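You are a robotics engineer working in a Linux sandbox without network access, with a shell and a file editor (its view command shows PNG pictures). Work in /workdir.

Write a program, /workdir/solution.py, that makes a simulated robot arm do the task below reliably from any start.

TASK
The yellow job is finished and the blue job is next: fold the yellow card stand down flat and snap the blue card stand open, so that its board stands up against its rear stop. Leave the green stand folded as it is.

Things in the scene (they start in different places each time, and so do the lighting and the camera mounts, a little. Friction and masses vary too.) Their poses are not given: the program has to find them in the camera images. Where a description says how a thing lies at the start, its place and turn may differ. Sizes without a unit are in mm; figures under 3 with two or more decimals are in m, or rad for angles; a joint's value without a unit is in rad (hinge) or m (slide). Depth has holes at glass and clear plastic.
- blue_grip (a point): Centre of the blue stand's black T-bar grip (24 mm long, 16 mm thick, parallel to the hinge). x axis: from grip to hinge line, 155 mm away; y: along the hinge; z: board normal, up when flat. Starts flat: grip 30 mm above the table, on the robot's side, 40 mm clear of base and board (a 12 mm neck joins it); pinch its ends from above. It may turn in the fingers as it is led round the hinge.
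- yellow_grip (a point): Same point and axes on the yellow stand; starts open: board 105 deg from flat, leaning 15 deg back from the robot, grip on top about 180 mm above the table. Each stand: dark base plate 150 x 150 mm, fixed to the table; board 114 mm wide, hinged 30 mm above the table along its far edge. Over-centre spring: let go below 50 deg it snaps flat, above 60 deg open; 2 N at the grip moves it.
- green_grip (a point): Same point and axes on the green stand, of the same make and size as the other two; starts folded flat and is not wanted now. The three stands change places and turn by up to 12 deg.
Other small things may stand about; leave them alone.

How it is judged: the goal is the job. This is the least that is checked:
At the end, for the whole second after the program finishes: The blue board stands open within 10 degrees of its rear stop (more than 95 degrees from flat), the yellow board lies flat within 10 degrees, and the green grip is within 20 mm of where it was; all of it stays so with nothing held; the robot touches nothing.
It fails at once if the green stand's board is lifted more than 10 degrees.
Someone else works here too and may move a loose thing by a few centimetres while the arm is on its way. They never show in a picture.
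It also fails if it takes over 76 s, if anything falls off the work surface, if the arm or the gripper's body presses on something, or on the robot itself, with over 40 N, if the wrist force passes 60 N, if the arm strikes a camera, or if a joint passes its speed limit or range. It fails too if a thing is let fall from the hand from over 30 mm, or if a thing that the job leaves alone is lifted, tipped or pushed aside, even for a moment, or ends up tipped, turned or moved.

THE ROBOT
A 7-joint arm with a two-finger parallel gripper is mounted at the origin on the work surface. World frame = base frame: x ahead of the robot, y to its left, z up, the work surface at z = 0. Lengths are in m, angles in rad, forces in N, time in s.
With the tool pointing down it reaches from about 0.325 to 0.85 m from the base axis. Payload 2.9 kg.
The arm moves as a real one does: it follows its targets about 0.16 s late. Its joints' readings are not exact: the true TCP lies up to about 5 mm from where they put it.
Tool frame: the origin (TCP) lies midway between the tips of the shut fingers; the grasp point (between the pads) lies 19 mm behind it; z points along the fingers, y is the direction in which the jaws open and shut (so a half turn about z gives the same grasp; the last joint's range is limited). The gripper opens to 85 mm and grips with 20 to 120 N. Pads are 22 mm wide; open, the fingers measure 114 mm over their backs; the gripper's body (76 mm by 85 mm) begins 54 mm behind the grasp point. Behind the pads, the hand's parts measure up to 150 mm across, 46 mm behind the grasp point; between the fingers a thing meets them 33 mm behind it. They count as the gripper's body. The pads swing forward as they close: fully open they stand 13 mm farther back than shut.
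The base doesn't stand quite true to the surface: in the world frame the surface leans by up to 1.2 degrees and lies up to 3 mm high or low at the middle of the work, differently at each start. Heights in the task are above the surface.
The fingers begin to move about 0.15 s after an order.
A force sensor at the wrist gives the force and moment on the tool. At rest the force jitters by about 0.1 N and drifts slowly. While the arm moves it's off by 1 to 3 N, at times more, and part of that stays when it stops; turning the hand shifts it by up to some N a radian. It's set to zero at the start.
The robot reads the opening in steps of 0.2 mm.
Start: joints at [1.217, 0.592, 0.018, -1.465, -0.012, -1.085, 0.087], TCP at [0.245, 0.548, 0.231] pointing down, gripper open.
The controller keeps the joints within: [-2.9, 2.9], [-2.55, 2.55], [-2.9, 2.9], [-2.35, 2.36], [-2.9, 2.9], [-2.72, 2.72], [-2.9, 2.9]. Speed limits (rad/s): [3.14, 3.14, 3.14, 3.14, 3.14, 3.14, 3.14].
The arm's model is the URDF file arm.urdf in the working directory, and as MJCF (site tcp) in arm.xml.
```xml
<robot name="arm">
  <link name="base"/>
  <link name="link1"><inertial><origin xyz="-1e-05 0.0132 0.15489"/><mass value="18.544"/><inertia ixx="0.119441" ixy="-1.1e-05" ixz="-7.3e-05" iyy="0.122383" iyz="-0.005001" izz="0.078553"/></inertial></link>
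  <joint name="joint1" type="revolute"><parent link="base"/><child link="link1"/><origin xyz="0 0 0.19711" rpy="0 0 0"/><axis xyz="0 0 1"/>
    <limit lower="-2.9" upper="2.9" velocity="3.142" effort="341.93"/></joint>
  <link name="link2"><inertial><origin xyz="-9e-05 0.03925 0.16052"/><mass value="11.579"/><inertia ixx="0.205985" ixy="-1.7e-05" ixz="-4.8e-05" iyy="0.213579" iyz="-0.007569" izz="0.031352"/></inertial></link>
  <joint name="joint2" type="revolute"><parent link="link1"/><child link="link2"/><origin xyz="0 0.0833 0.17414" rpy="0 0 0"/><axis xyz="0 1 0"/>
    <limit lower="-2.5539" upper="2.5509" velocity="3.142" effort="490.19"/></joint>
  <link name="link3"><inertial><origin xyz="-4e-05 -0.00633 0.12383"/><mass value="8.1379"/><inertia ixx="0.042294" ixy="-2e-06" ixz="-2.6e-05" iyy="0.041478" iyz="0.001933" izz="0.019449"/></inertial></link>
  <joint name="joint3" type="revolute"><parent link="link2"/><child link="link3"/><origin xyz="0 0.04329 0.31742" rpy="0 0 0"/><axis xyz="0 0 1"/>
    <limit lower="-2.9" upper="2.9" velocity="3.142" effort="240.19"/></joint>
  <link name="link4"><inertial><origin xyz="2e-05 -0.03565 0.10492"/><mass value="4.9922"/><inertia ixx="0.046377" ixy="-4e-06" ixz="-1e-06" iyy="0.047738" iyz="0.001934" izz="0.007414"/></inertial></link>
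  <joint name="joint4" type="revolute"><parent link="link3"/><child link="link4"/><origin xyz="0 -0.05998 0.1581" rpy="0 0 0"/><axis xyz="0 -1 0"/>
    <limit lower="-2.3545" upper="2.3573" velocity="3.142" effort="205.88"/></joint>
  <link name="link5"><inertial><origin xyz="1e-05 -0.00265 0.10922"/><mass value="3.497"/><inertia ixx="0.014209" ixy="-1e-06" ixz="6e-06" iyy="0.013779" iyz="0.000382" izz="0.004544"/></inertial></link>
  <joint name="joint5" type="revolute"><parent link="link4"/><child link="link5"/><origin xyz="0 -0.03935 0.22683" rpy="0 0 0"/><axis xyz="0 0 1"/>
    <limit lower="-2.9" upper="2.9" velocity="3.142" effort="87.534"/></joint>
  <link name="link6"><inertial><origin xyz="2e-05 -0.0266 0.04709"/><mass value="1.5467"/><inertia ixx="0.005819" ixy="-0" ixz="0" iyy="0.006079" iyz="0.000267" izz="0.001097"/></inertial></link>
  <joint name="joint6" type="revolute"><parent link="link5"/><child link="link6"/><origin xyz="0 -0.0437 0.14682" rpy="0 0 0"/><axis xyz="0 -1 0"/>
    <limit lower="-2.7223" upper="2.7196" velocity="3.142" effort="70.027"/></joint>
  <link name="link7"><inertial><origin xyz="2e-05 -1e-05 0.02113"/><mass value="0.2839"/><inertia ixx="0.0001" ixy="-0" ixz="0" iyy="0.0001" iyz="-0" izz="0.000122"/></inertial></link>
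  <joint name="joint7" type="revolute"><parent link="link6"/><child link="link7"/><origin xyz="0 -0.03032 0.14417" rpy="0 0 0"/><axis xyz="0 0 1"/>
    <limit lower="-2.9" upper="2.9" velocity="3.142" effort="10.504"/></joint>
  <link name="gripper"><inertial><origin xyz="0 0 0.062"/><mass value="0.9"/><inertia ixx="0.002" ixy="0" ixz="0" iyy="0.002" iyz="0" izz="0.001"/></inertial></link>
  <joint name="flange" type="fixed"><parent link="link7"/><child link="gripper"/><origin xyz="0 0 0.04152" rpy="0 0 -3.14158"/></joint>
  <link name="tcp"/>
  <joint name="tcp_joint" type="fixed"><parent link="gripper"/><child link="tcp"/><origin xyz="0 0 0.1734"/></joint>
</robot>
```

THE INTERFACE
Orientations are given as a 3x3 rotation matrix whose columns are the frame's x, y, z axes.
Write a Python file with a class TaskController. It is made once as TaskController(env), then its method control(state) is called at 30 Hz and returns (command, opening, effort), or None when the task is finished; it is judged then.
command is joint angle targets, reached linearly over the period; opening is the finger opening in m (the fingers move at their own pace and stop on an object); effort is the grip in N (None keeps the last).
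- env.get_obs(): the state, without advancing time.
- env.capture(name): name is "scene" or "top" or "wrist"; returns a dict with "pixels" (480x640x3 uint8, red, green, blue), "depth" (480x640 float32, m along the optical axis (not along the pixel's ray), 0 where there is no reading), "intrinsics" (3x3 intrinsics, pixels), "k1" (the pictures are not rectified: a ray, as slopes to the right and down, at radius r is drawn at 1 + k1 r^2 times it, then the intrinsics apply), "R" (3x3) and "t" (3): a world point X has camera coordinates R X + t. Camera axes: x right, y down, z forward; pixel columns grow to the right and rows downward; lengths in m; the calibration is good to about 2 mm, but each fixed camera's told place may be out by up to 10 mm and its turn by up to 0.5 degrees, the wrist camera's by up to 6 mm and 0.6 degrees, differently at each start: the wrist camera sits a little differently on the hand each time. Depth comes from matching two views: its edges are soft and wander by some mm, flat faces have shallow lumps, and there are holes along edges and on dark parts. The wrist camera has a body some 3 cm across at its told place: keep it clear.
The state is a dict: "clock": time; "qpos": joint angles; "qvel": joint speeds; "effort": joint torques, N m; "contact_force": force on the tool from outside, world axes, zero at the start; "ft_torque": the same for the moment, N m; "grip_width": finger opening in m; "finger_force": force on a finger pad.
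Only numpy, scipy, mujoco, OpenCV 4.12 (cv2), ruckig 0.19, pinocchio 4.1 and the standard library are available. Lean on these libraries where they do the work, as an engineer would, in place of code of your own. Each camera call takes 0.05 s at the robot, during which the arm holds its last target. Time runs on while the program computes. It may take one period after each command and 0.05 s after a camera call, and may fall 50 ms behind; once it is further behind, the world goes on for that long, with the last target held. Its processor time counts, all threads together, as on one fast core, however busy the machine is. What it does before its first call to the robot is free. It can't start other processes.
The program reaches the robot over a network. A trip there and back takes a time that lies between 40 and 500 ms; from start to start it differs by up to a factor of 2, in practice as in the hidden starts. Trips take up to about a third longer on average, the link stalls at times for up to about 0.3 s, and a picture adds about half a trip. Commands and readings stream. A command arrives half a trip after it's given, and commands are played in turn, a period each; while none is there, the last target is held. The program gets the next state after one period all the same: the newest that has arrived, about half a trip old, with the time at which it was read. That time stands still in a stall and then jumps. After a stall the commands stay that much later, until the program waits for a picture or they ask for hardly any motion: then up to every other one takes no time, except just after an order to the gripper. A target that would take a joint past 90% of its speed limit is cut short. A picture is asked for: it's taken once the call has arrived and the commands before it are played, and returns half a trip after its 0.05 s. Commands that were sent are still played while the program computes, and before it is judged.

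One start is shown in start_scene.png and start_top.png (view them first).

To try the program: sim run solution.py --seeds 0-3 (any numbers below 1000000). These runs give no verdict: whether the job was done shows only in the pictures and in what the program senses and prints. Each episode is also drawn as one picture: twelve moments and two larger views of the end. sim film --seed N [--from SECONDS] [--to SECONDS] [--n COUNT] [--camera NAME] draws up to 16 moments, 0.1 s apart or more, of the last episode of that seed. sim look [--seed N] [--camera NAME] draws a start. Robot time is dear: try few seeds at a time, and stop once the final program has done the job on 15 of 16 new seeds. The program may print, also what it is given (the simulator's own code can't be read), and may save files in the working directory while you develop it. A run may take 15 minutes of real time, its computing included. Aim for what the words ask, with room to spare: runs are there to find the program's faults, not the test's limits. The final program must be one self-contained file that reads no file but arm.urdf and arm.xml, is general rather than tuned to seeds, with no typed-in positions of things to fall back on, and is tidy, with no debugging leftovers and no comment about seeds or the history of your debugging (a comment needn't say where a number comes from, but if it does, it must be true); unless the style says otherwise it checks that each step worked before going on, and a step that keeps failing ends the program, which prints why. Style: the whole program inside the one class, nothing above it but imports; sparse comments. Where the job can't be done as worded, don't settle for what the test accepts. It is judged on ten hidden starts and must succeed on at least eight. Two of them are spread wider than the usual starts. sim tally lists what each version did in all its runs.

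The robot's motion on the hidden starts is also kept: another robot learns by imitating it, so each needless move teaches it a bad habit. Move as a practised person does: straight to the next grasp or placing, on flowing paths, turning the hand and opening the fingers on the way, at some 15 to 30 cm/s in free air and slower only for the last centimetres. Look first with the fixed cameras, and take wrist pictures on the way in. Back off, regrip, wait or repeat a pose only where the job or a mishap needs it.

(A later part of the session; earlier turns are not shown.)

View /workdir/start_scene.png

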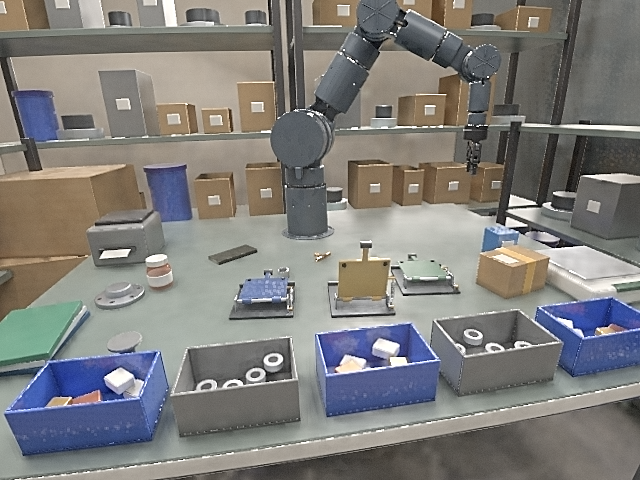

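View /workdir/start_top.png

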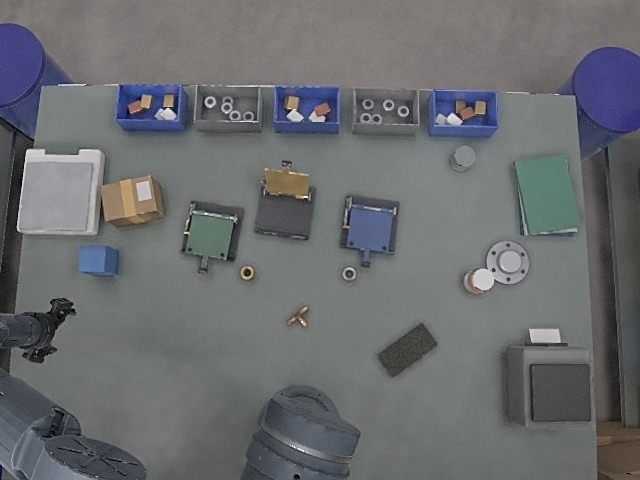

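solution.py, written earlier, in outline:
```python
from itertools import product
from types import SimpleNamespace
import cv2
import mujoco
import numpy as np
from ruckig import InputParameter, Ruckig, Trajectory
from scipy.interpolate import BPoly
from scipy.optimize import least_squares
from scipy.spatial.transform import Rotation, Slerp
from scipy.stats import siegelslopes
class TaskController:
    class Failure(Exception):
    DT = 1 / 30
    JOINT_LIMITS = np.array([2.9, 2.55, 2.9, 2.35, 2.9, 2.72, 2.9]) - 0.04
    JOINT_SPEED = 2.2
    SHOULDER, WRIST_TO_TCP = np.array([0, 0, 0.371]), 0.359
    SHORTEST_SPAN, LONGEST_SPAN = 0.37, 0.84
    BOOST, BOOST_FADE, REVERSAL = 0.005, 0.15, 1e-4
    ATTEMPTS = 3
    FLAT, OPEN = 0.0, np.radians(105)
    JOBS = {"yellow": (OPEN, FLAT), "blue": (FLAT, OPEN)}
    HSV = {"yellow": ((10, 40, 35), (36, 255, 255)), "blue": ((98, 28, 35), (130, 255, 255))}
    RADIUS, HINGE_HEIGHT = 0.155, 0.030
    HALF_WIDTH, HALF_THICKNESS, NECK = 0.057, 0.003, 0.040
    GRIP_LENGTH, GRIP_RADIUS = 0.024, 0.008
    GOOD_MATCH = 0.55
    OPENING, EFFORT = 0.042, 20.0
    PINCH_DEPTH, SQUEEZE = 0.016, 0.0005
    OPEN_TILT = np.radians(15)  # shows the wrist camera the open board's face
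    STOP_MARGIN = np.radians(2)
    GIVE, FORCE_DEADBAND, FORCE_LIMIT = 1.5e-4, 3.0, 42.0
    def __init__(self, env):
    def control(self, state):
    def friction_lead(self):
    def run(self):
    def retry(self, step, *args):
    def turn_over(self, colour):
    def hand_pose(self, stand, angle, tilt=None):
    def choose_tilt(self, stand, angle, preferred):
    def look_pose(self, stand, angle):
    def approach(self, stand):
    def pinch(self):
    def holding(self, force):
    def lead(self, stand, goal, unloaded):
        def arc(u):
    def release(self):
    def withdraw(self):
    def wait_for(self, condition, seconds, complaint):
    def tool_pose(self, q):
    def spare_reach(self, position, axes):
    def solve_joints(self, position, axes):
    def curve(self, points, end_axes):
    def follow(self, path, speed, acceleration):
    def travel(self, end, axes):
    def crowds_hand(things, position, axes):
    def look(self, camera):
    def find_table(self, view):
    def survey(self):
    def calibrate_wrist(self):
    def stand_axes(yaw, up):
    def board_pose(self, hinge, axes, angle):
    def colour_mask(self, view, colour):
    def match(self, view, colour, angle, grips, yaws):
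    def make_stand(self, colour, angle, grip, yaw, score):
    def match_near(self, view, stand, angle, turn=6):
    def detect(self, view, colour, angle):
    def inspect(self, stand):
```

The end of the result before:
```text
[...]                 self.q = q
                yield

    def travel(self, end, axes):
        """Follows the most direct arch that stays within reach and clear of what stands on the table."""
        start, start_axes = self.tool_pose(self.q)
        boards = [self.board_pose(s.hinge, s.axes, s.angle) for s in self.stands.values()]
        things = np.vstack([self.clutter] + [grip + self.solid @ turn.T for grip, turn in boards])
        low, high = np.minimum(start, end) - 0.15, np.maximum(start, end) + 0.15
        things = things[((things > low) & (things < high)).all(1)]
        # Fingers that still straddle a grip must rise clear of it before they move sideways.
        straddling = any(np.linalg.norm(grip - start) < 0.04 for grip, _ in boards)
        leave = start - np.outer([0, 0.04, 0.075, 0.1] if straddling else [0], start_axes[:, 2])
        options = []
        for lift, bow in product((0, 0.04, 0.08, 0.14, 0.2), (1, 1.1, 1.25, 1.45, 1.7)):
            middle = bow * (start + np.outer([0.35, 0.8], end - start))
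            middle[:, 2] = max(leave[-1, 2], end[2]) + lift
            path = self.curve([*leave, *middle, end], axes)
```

```bash
cd /workdir; cat > t6.py <<'E'
import pickle,numpy as np
from solution import TaskController as T
np.set_printoptions(precision=0,suppress=True,linewidth=170)
s=T(None);d=pickle.load(open('data/run_0.48147.pkl','rb'));o=[]
for st,q,ph in d['log']:
    p,R=s.tool_pose(st['qpos']);C=(d['clutter']-p)@R
    for hx,hy,z in((.014,.036,0),(.02,.055,-.04),(.04,.075,-.06)):
        D=np.linalg.norm(np.maximum(np.c_[abs(C[:,0])-hx,abs(C[:,1])-hy,C[:,2]-z],0),axis=1);o.append((D.min(),st['clock'],ph,p*1e3,d['clutter'][D.argmin()]*1e3))
print(min(o,key=lambda a:a[0]))
t=np.array([l[0]['clock'] for l in d['log']]);P=np.array([s.tool_pose(l[0]['qpos'])[0] for l in d['log']]);g=np.arange(0,t[-1],.2)
X=np.array([np.interp(g,t,P[:,i]) for i in range(3)]).T;print(np.linalg.norm(np.diff(X,axis=0),axis=1)*500);print(X[:,2]*1e3)
E
python3 t6.py
```

View /workdir/pics/film_29_12.png

```text
(np.float64(0.01928245313546982), 12.6583, 'pinch', array([ 374., -320.,   15.]), array([ 329., -414.,   78.]))
[ 0.  0.  0.  1. 10. 23. 27. 28. 28. 28. 28. 28. 27. 27. 21. 14.  9.  6.  0.  1.  9. 14. 14. 10.  2.  0.  0.  0.  1.  6. 10. 12. 13. 13. 13.  9.  9. 15. 14. 12. 10.  5.
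  1.  1.  2.  3. 16. 24. 27. 29. 28. 28. 28. 28. 28. 18.  7.  3.  1.  4. 11. 14. 10.  3.  0.  0.  0.  0.  6. 11. 12. 11. 11. 11. 13. 12. 14. 13. 13.  9.  4.  1.  1.  0.
  8. 18.]
[225. 225. 225. 225. 225. 224. 231. 236. 240. 243. 245. 246. 250. 252. 252. 250. 250. 248. 248. 248. 246. 233. 209. 184. 166. 162. 163. 163. 163. 163. 165. 167. 165.
 159. 150. 137. 126. 114.  91.  67.  44.  25.  16.  14.  13.  14.  19.  51.  91. 107. 112. 115. 115. 115. 115. 110. 105.  99.  96.  95.  88.  66.  38.  18.  13.  13.
  13.  13.  14.  25.  47.  71.  91. 110. 126. 143. 154. 164. 171. 172. 171. 169. 168. 167. 168. 183. 218.]
```

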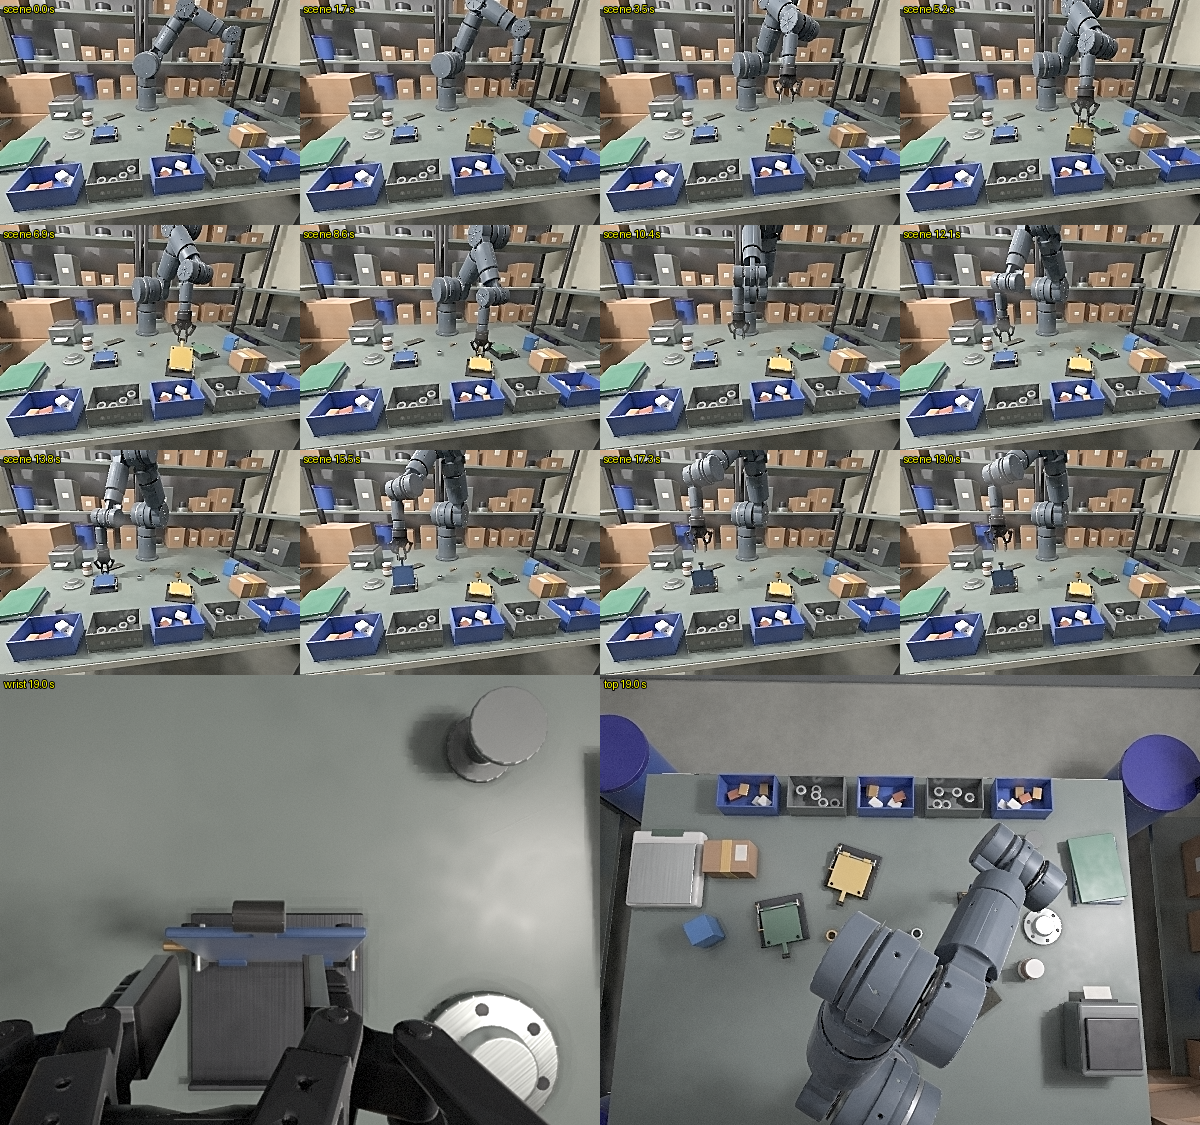

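```bash
cd /workdir; sim run solution.py --seeds 100-107
```

```text
seed 100: ran (18.36 s, 0.07 s of it while the program computed)
  peaks (forces smoothed over 0.04 s; joint_speed as a share of its limit): {'wrist_N': 20.12, 'joint_speed': 0.21}
  printed:
    Done: yellow lies flat and blue stands open.
seed 101: ran (18.46 s, 0.05 s of it while the program computed)
  peaks (forces smoothed over 0.04 s; joint_speed as a share of its limit): {'wrist_N': 25.82, 'joint_speed': 0.36}
  printed:
    Done: yellow lies flat and blue stands open.
seed 102: ran (19.17 s, 0.05 s of it while the program computed)
  peaks (forces smoothed over 0.04 s; joint_speed as a share of its limit): {'wrist_N': 20.85, 'joint_speed': 0.22}
  printed:
    Done: yellow lies flat and blue stands open.
seed 103: ran (18.62 s, 0.06 s of it while the program computed)
  peaks (forces smoothed over 0.04 s; joint_speed as a share of its limit): {'wrist_N': 21.92, 'joint_speed': 0.42}
  printed:
    Done: yellow lies flat and blue stands open.
seed 104: ran (20.52 s, 0.05 s of it while the program computed)
  peaks (forces smoothed over 0.04 s; joint_speed as a share of its limit): {'wrist_N': 28.81, 'joint_speed': 0.26}
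  printed:
    Done: yellow lies flat and blue stands open.
seed 105: ran (17.44 s, 0.05 s of it while the program computed)
  peaks (forces smoothed over 0.04 s; joint_speed as a share of its limit): {'wrist_N': 24.71, 'joint_speed': 0.2}
  printed:
    Done: yellow lies flat and blue stands open.
seed 106: ran (19.42 s, 0.07 s of it while the program computed)
  peaks (forces smoothed over 0.04 s; joint_speed as a share of its limit): {'wrist_N': 29.82, 'joint_speed': 0.33}
  printed:
    Done: yellow lies flat and blue stands open.
seed 107: ran (18.18 s, 0.05 s of it while the program computed)
  peaks (forces smoothed over 0.04 s; joint_speed as a share of its limit): {'wrist_N': 29.29, 'joint_speed': 0.23}
  printed:
    Done: yellow lies flat and blue stands open.
seed 100 drawn, picture: /workdir/pics/film_37_100.png
seed 101 drawn, picture: /workdir/pics/film_37_101.png
seed 102 drawn, picture: /workdir/pics/film_37_102.png
seed 103 drawn, picture: /workdir/pics/film_37_103.png
seed 104 drawn, picture: /workdir/pics/film_37_104.png
seed 105 drawn, picture: /workdir/pics/film_37_105.png
seed 106 drawn, picture: /workdir/pics/film_37_106.png
seed 107 drawn, picture: /workdir/pics/film_37_107.png
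8 run
```

```bash
cd /workdir; sim run solution.py --seeds 108-115 | grep -v drawn; python3 - <<'E'
import cv2,glob,numpy as np
I=[cv2.imread(glob.glob('pics/film_*_%d.png'%n)[0]) for n in range(100,116)]
T=[np.hstack([i[90:200,40:290],i[540:650,940:1190]]) for i in I]
cv2.imwrite('a.png',cv2.resize(np.vstack([np.hstack(T[k:k+2]) for k in range(0,16,2)]),None,fx=2,fy=2,interpolation=cv2.INTER_CUBIC))
T=[cv2.resize(i[675:],None,fx=.55,fy=.55,interpolation=cv2.INTER_AREA) for i in I];T+=[T[0]*0]*2
cv2.imwrite('b.png',np.vstack([np.hstack(T[k:k+3]) for k in range(0,18,3)]))
E
sim tally
```

View /workdir/a.png

View /workdir/b.png

```text
seed 108: ran (18.84 s, 0.08 s of it while the program computed)
  peaks (forces smoothed over 0.04 s; joint_speed as a share of its limit): {'wrist_N': 18.45, 'joint_speed': 0.17}
  printed:
    Done: yellow lies flat and blue stands open.
seed 109: ran (18.89 s, 0.07 s of it while the program computed)
  peaks (forces smoothed over 0.04 s; joint_speed as a share of its limit): {'wrist_N': 22.16, 'joint_speed': 0.24}
  printed:
    Done: yellow lies flat and blue stands open.
seed 110: ran (18.5 s, 0.07 s of it while the program computed)
  peaks (forces smoothed over 0.04 s; joint_speed as a share of its limit): {'wrist_N': 19.58, 'joint_speed': 0.21}
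  printed:
    Done: yellow lies flat and blue stands open.
seed 111: ran (18.97 s, 0.06 s of it while the program computed)
  peaks (forces smoothed over 0.04 s; joint_speed as a share of its limit): {'wrist_N': 25.85, 'joint_speed': 0.3}
  printed:
    Done: yellow lies flat and blue stands open.
seed 112: ran (20.74 s)
  peaks (forces smoothed over 0.04 s; joint_speed as a share of its limit): {'wrist_N': 18.71, 'joint_speed': 0.24}
  printed:
    Done: yellow lies flat and blue stands open.
seed 113: ran (18.66 s, 0.06 s of it while the program computed)
  peaks (forces smoothed over 0.04 s; joint_speed as a share of its limit): {'wrist_N': 35.11, 'joint_speed': 0.23}
  printed:
    Done: yellow lies flat and blue stands open.
seed 114: ran (17.62 s, 0.05 s of it while the program computed)
  peaks (forces smoothed over 0.04 s; joint_speed as a share of its limit): {'wrist_N': 21.66, 'joint_speed': 0.26}
  printed:
    Done: yellow lies flat and blue stands open.
seed 115: ran (20.49 s, 0.05 s of it while the program computed)
  peaks (forces smoothed over 0.04 s; joint_speed as a share of its limit): {'wrist_N': 29.65, 'joint_speed': 0.3}
  printed:
    Done: yellow lies flat and blue stands open.
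8 run
version 1, grab.py: 6 runs, on seeds 0-5; peak wrist force 1 N, highest fall 0 mm, largest shift of a thing to be left alone 0 mm
version 2, grab2.py: 3 runs, on seeds 1-3; peak wrist force 2 N, highest fall 0 mm, largest shift of a thing to be left alone 0 mm
version 3, dev.py: 2 runs, on seeds 0-1; peak wrist force 41 N, highest fall 0 mm, largest shift of a thing to be left alone 0 mm
version 4, devA.py: 1 runs, on seeds 0; peak wrist force 32 N, highest fall 0 mm, largest shift of a thing to be left alone 0 mm
version 5, devB.py: 1 runs, on seeds 0; peak wrist force 33 N, highest fall 0 mm, largest shift of a thing to be left alone 0 mm
version 6, dev.py: 5 runs, on seeds 0,2-5; peak wrist force 62 N, highest fall 0 mm, largest shift of a thing to be left alone 0 mm
version 7, dev.py: 5 runs, on seeds 5-9; peak wrist force 29 N, highest fall 0 mm, largest shift of a thing to be left alone 0 mm
version 8, dev.py: 2 runs, on seeds 5-6; peak wrist force 29 N, highest fall 0 mm, largest shift of a thing to be left alone 0 mm
version 9, devF.py: 1 runs, on seeds 10; peak wrist force 20 N, highest fall 0 mm, largest shift of a thing to be left alone 0 mm
version 10, dev.py: 3 runs, on seeds 11-13; peak wrist force 31 N, highest fall 0 mm, largest shift of a thing to be left alone 0 mm
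version 11, solution.py as it stands: 16 runs, on seeds 100-115; peak wrist force 35 N, highest fall 0 mm, largest shift of a thing to be left alone 0 mm
```

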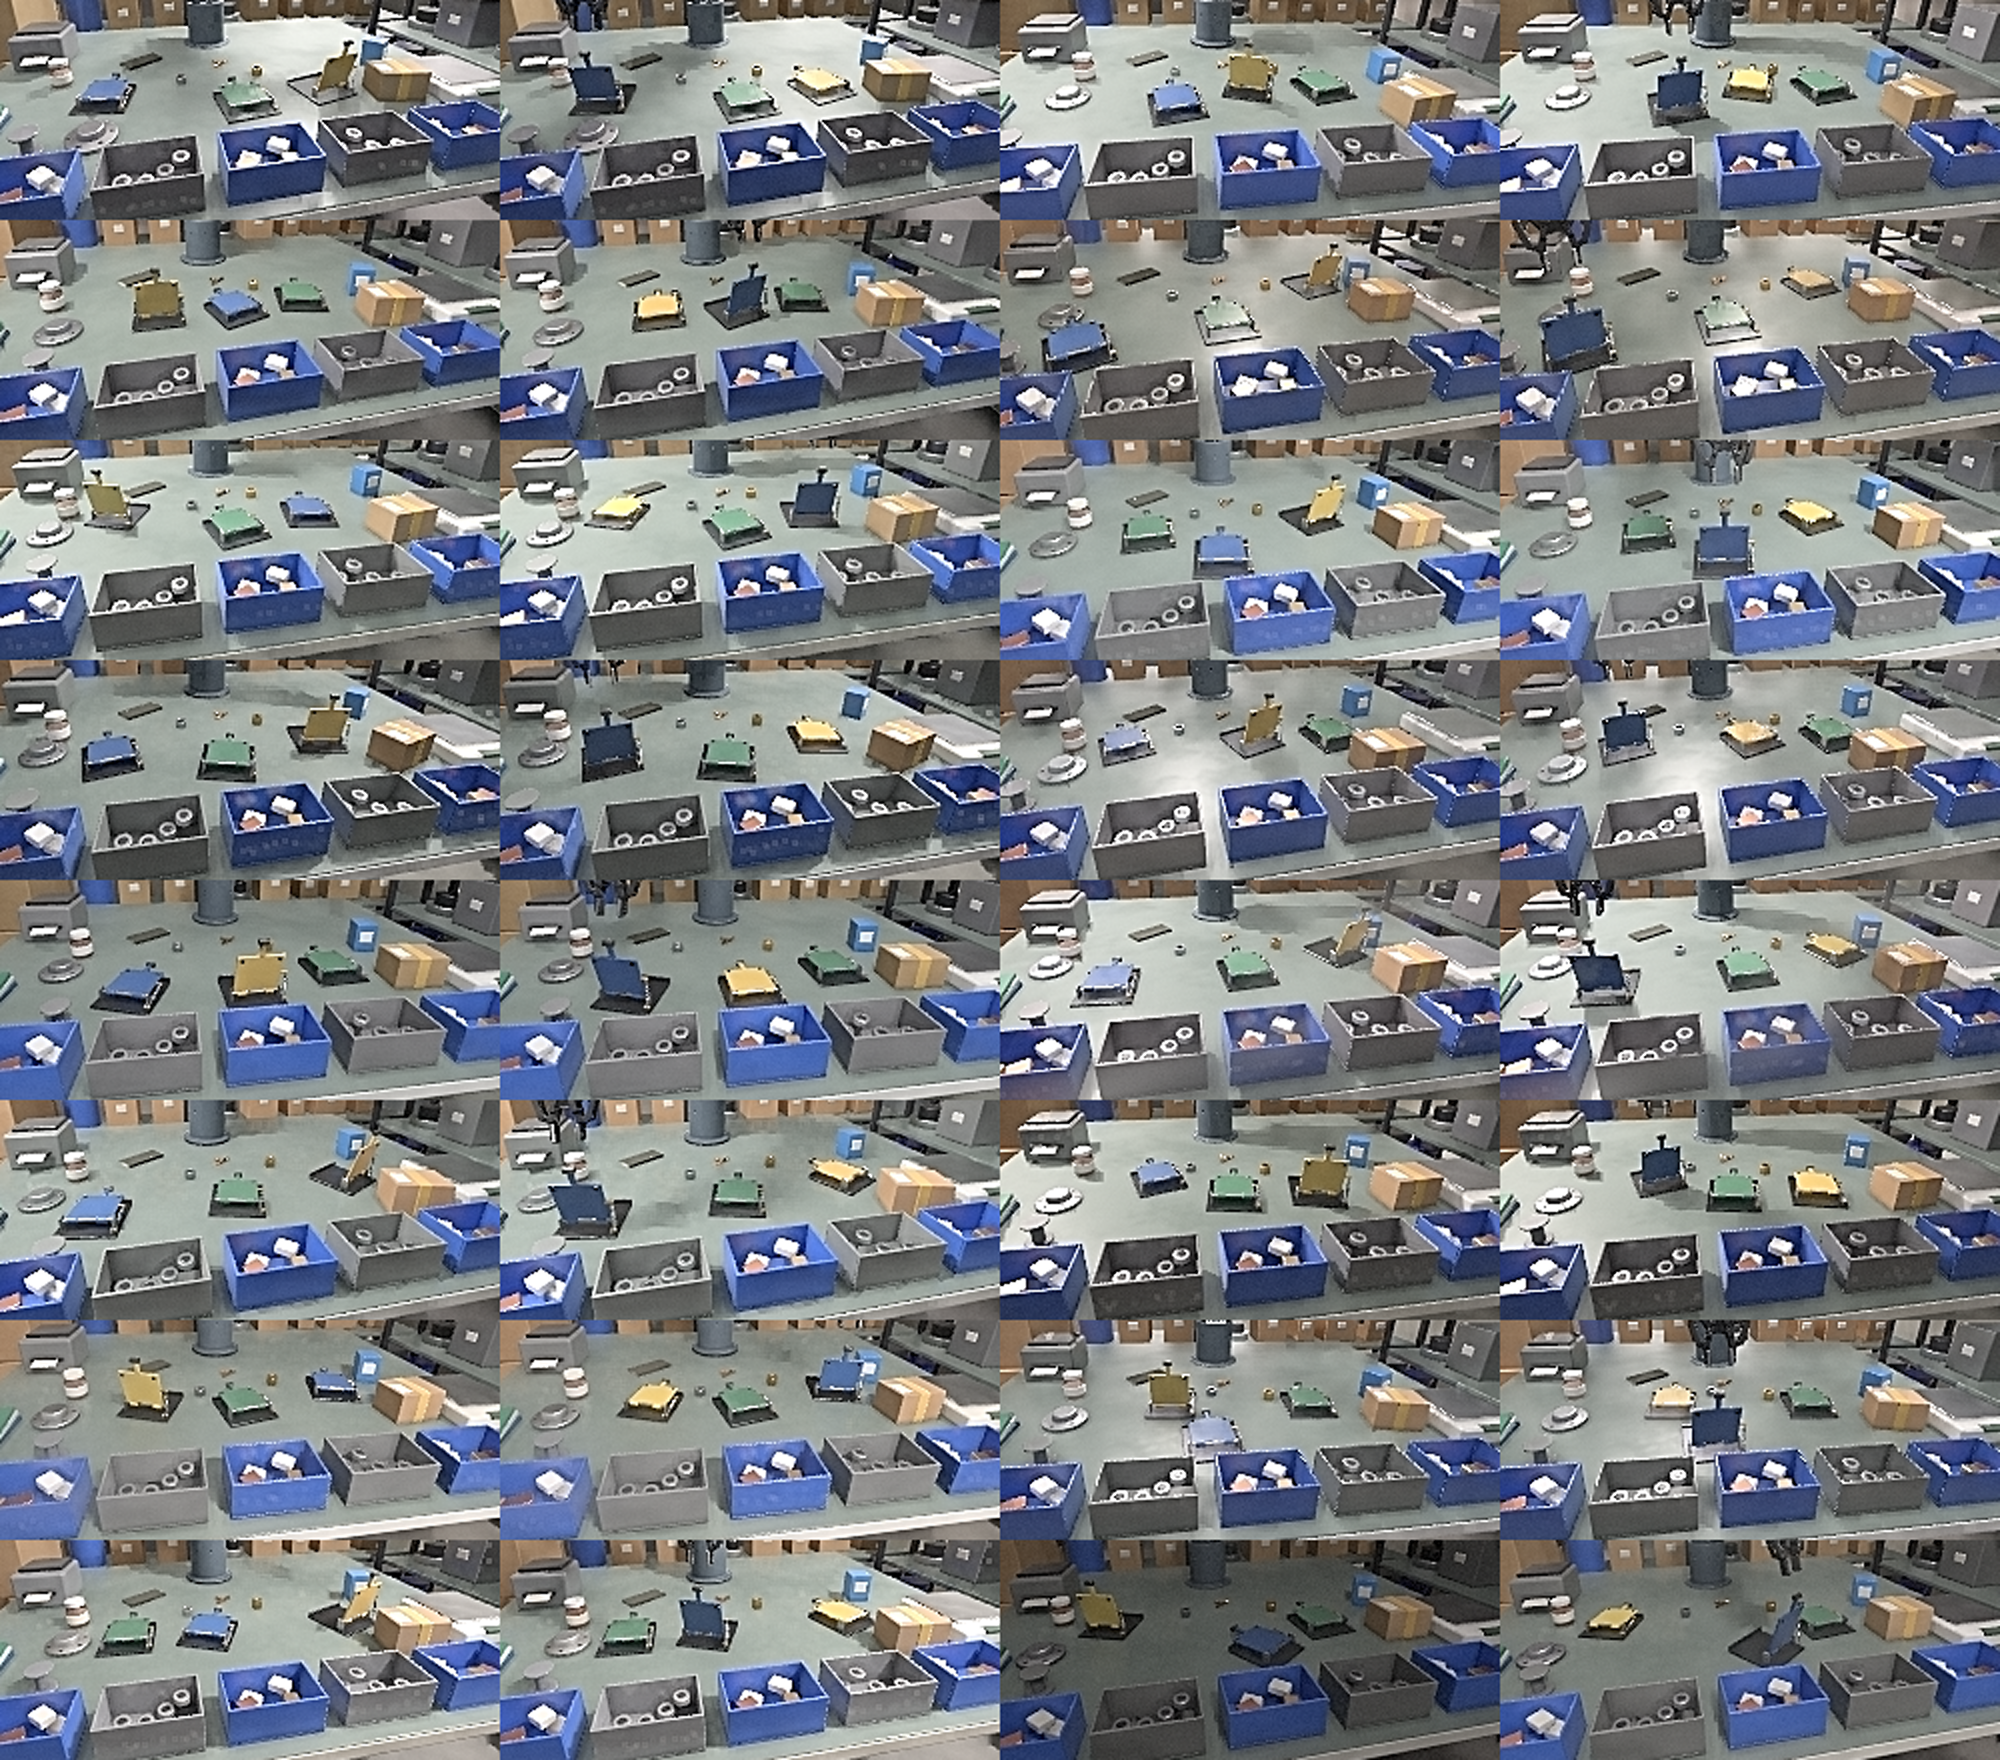

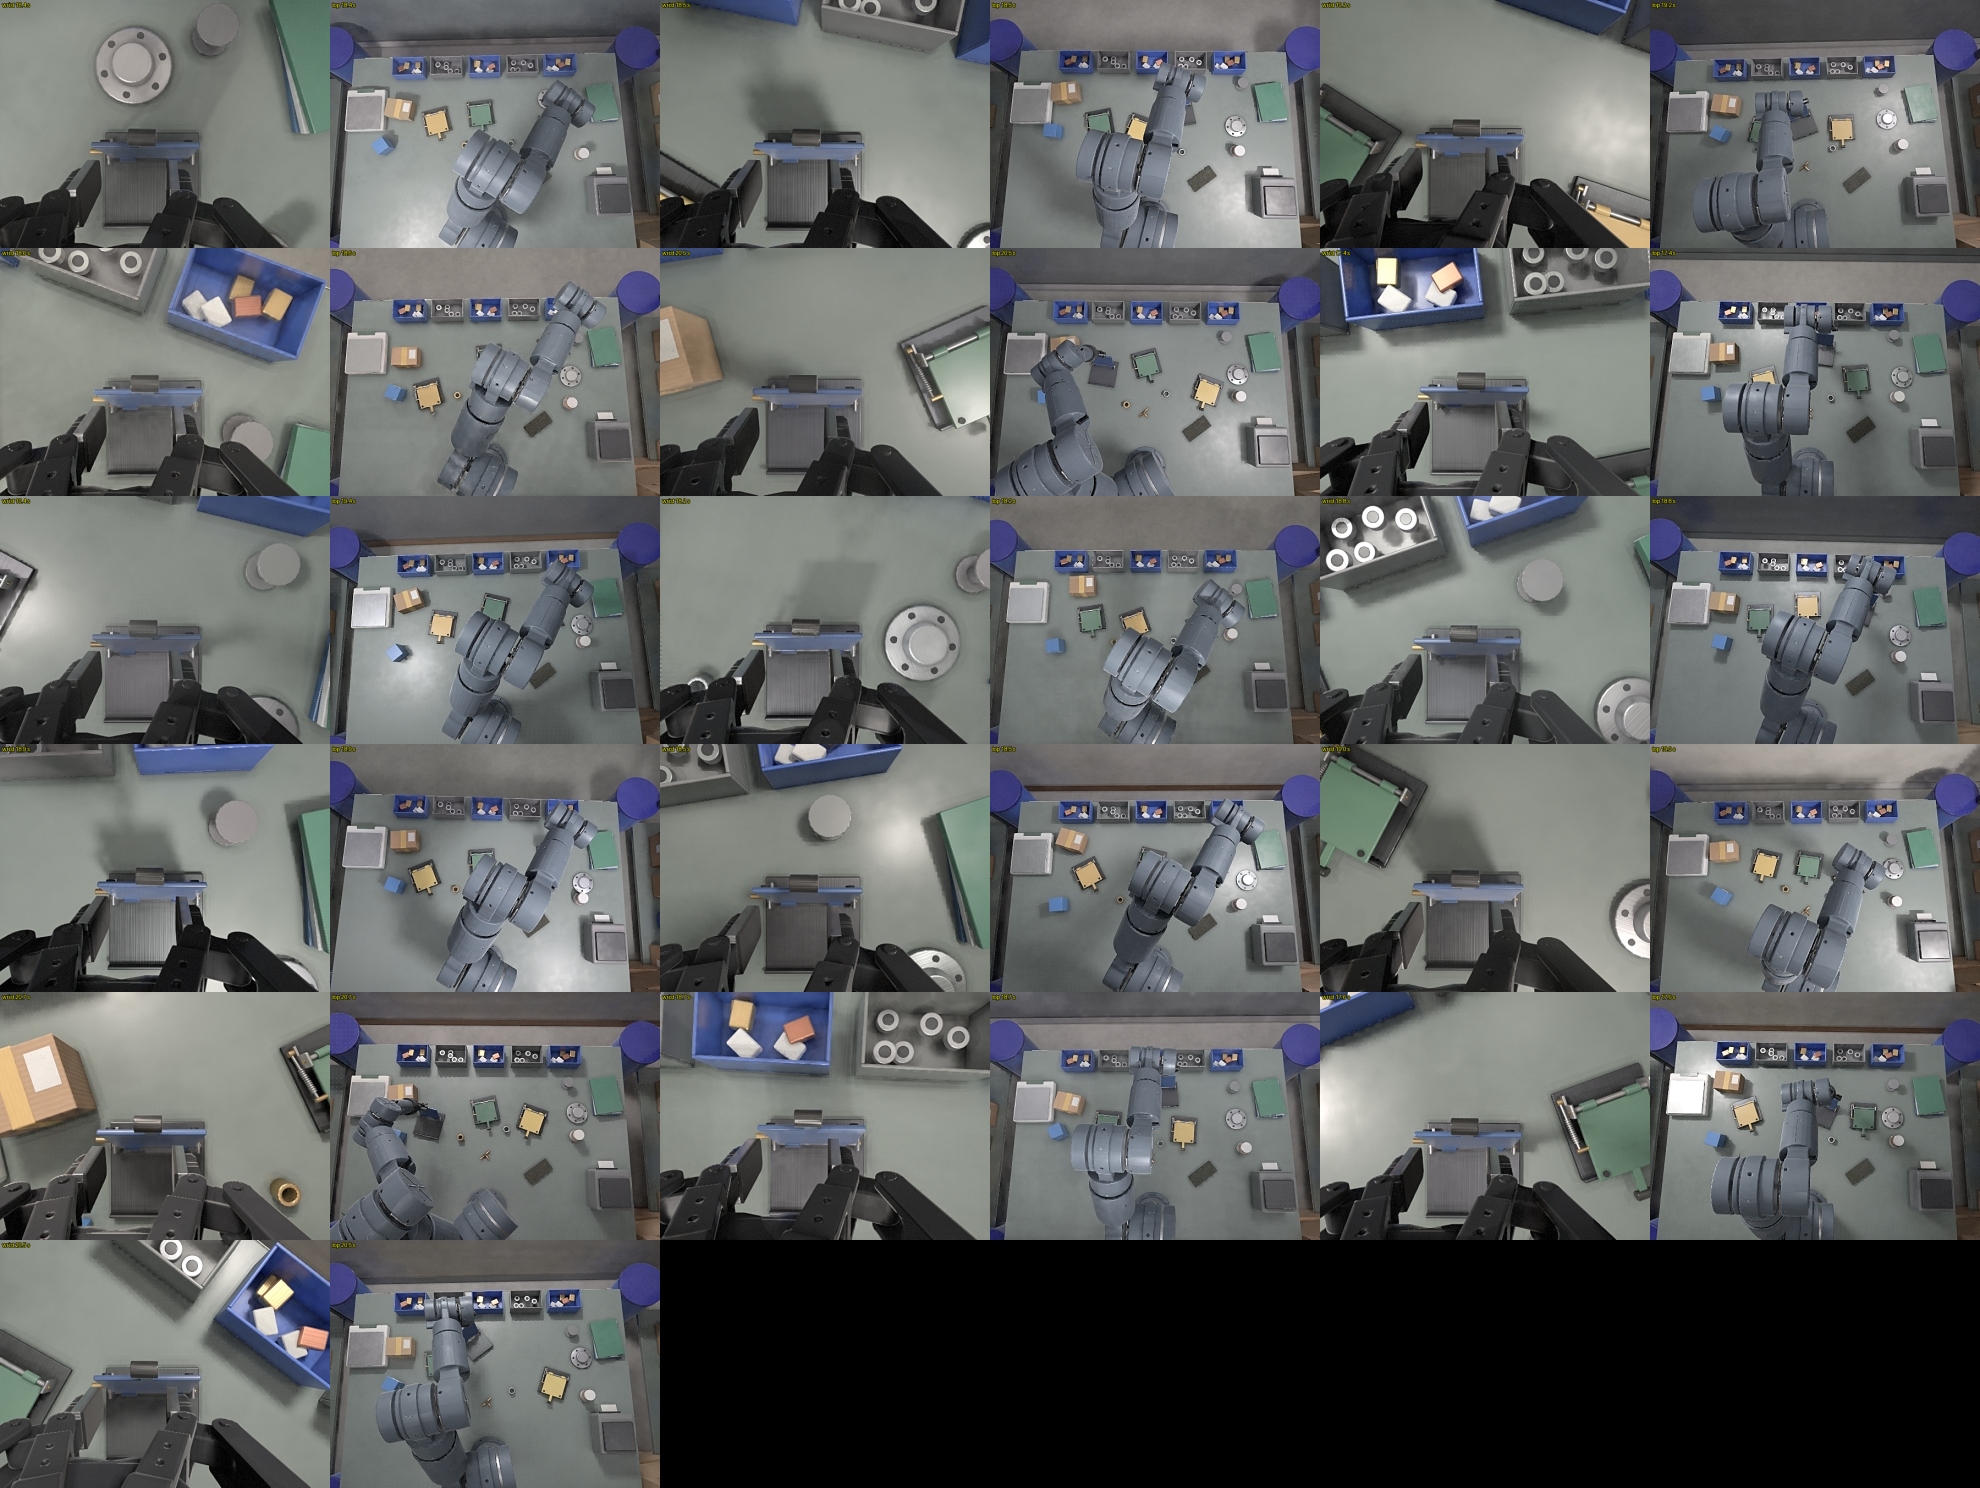

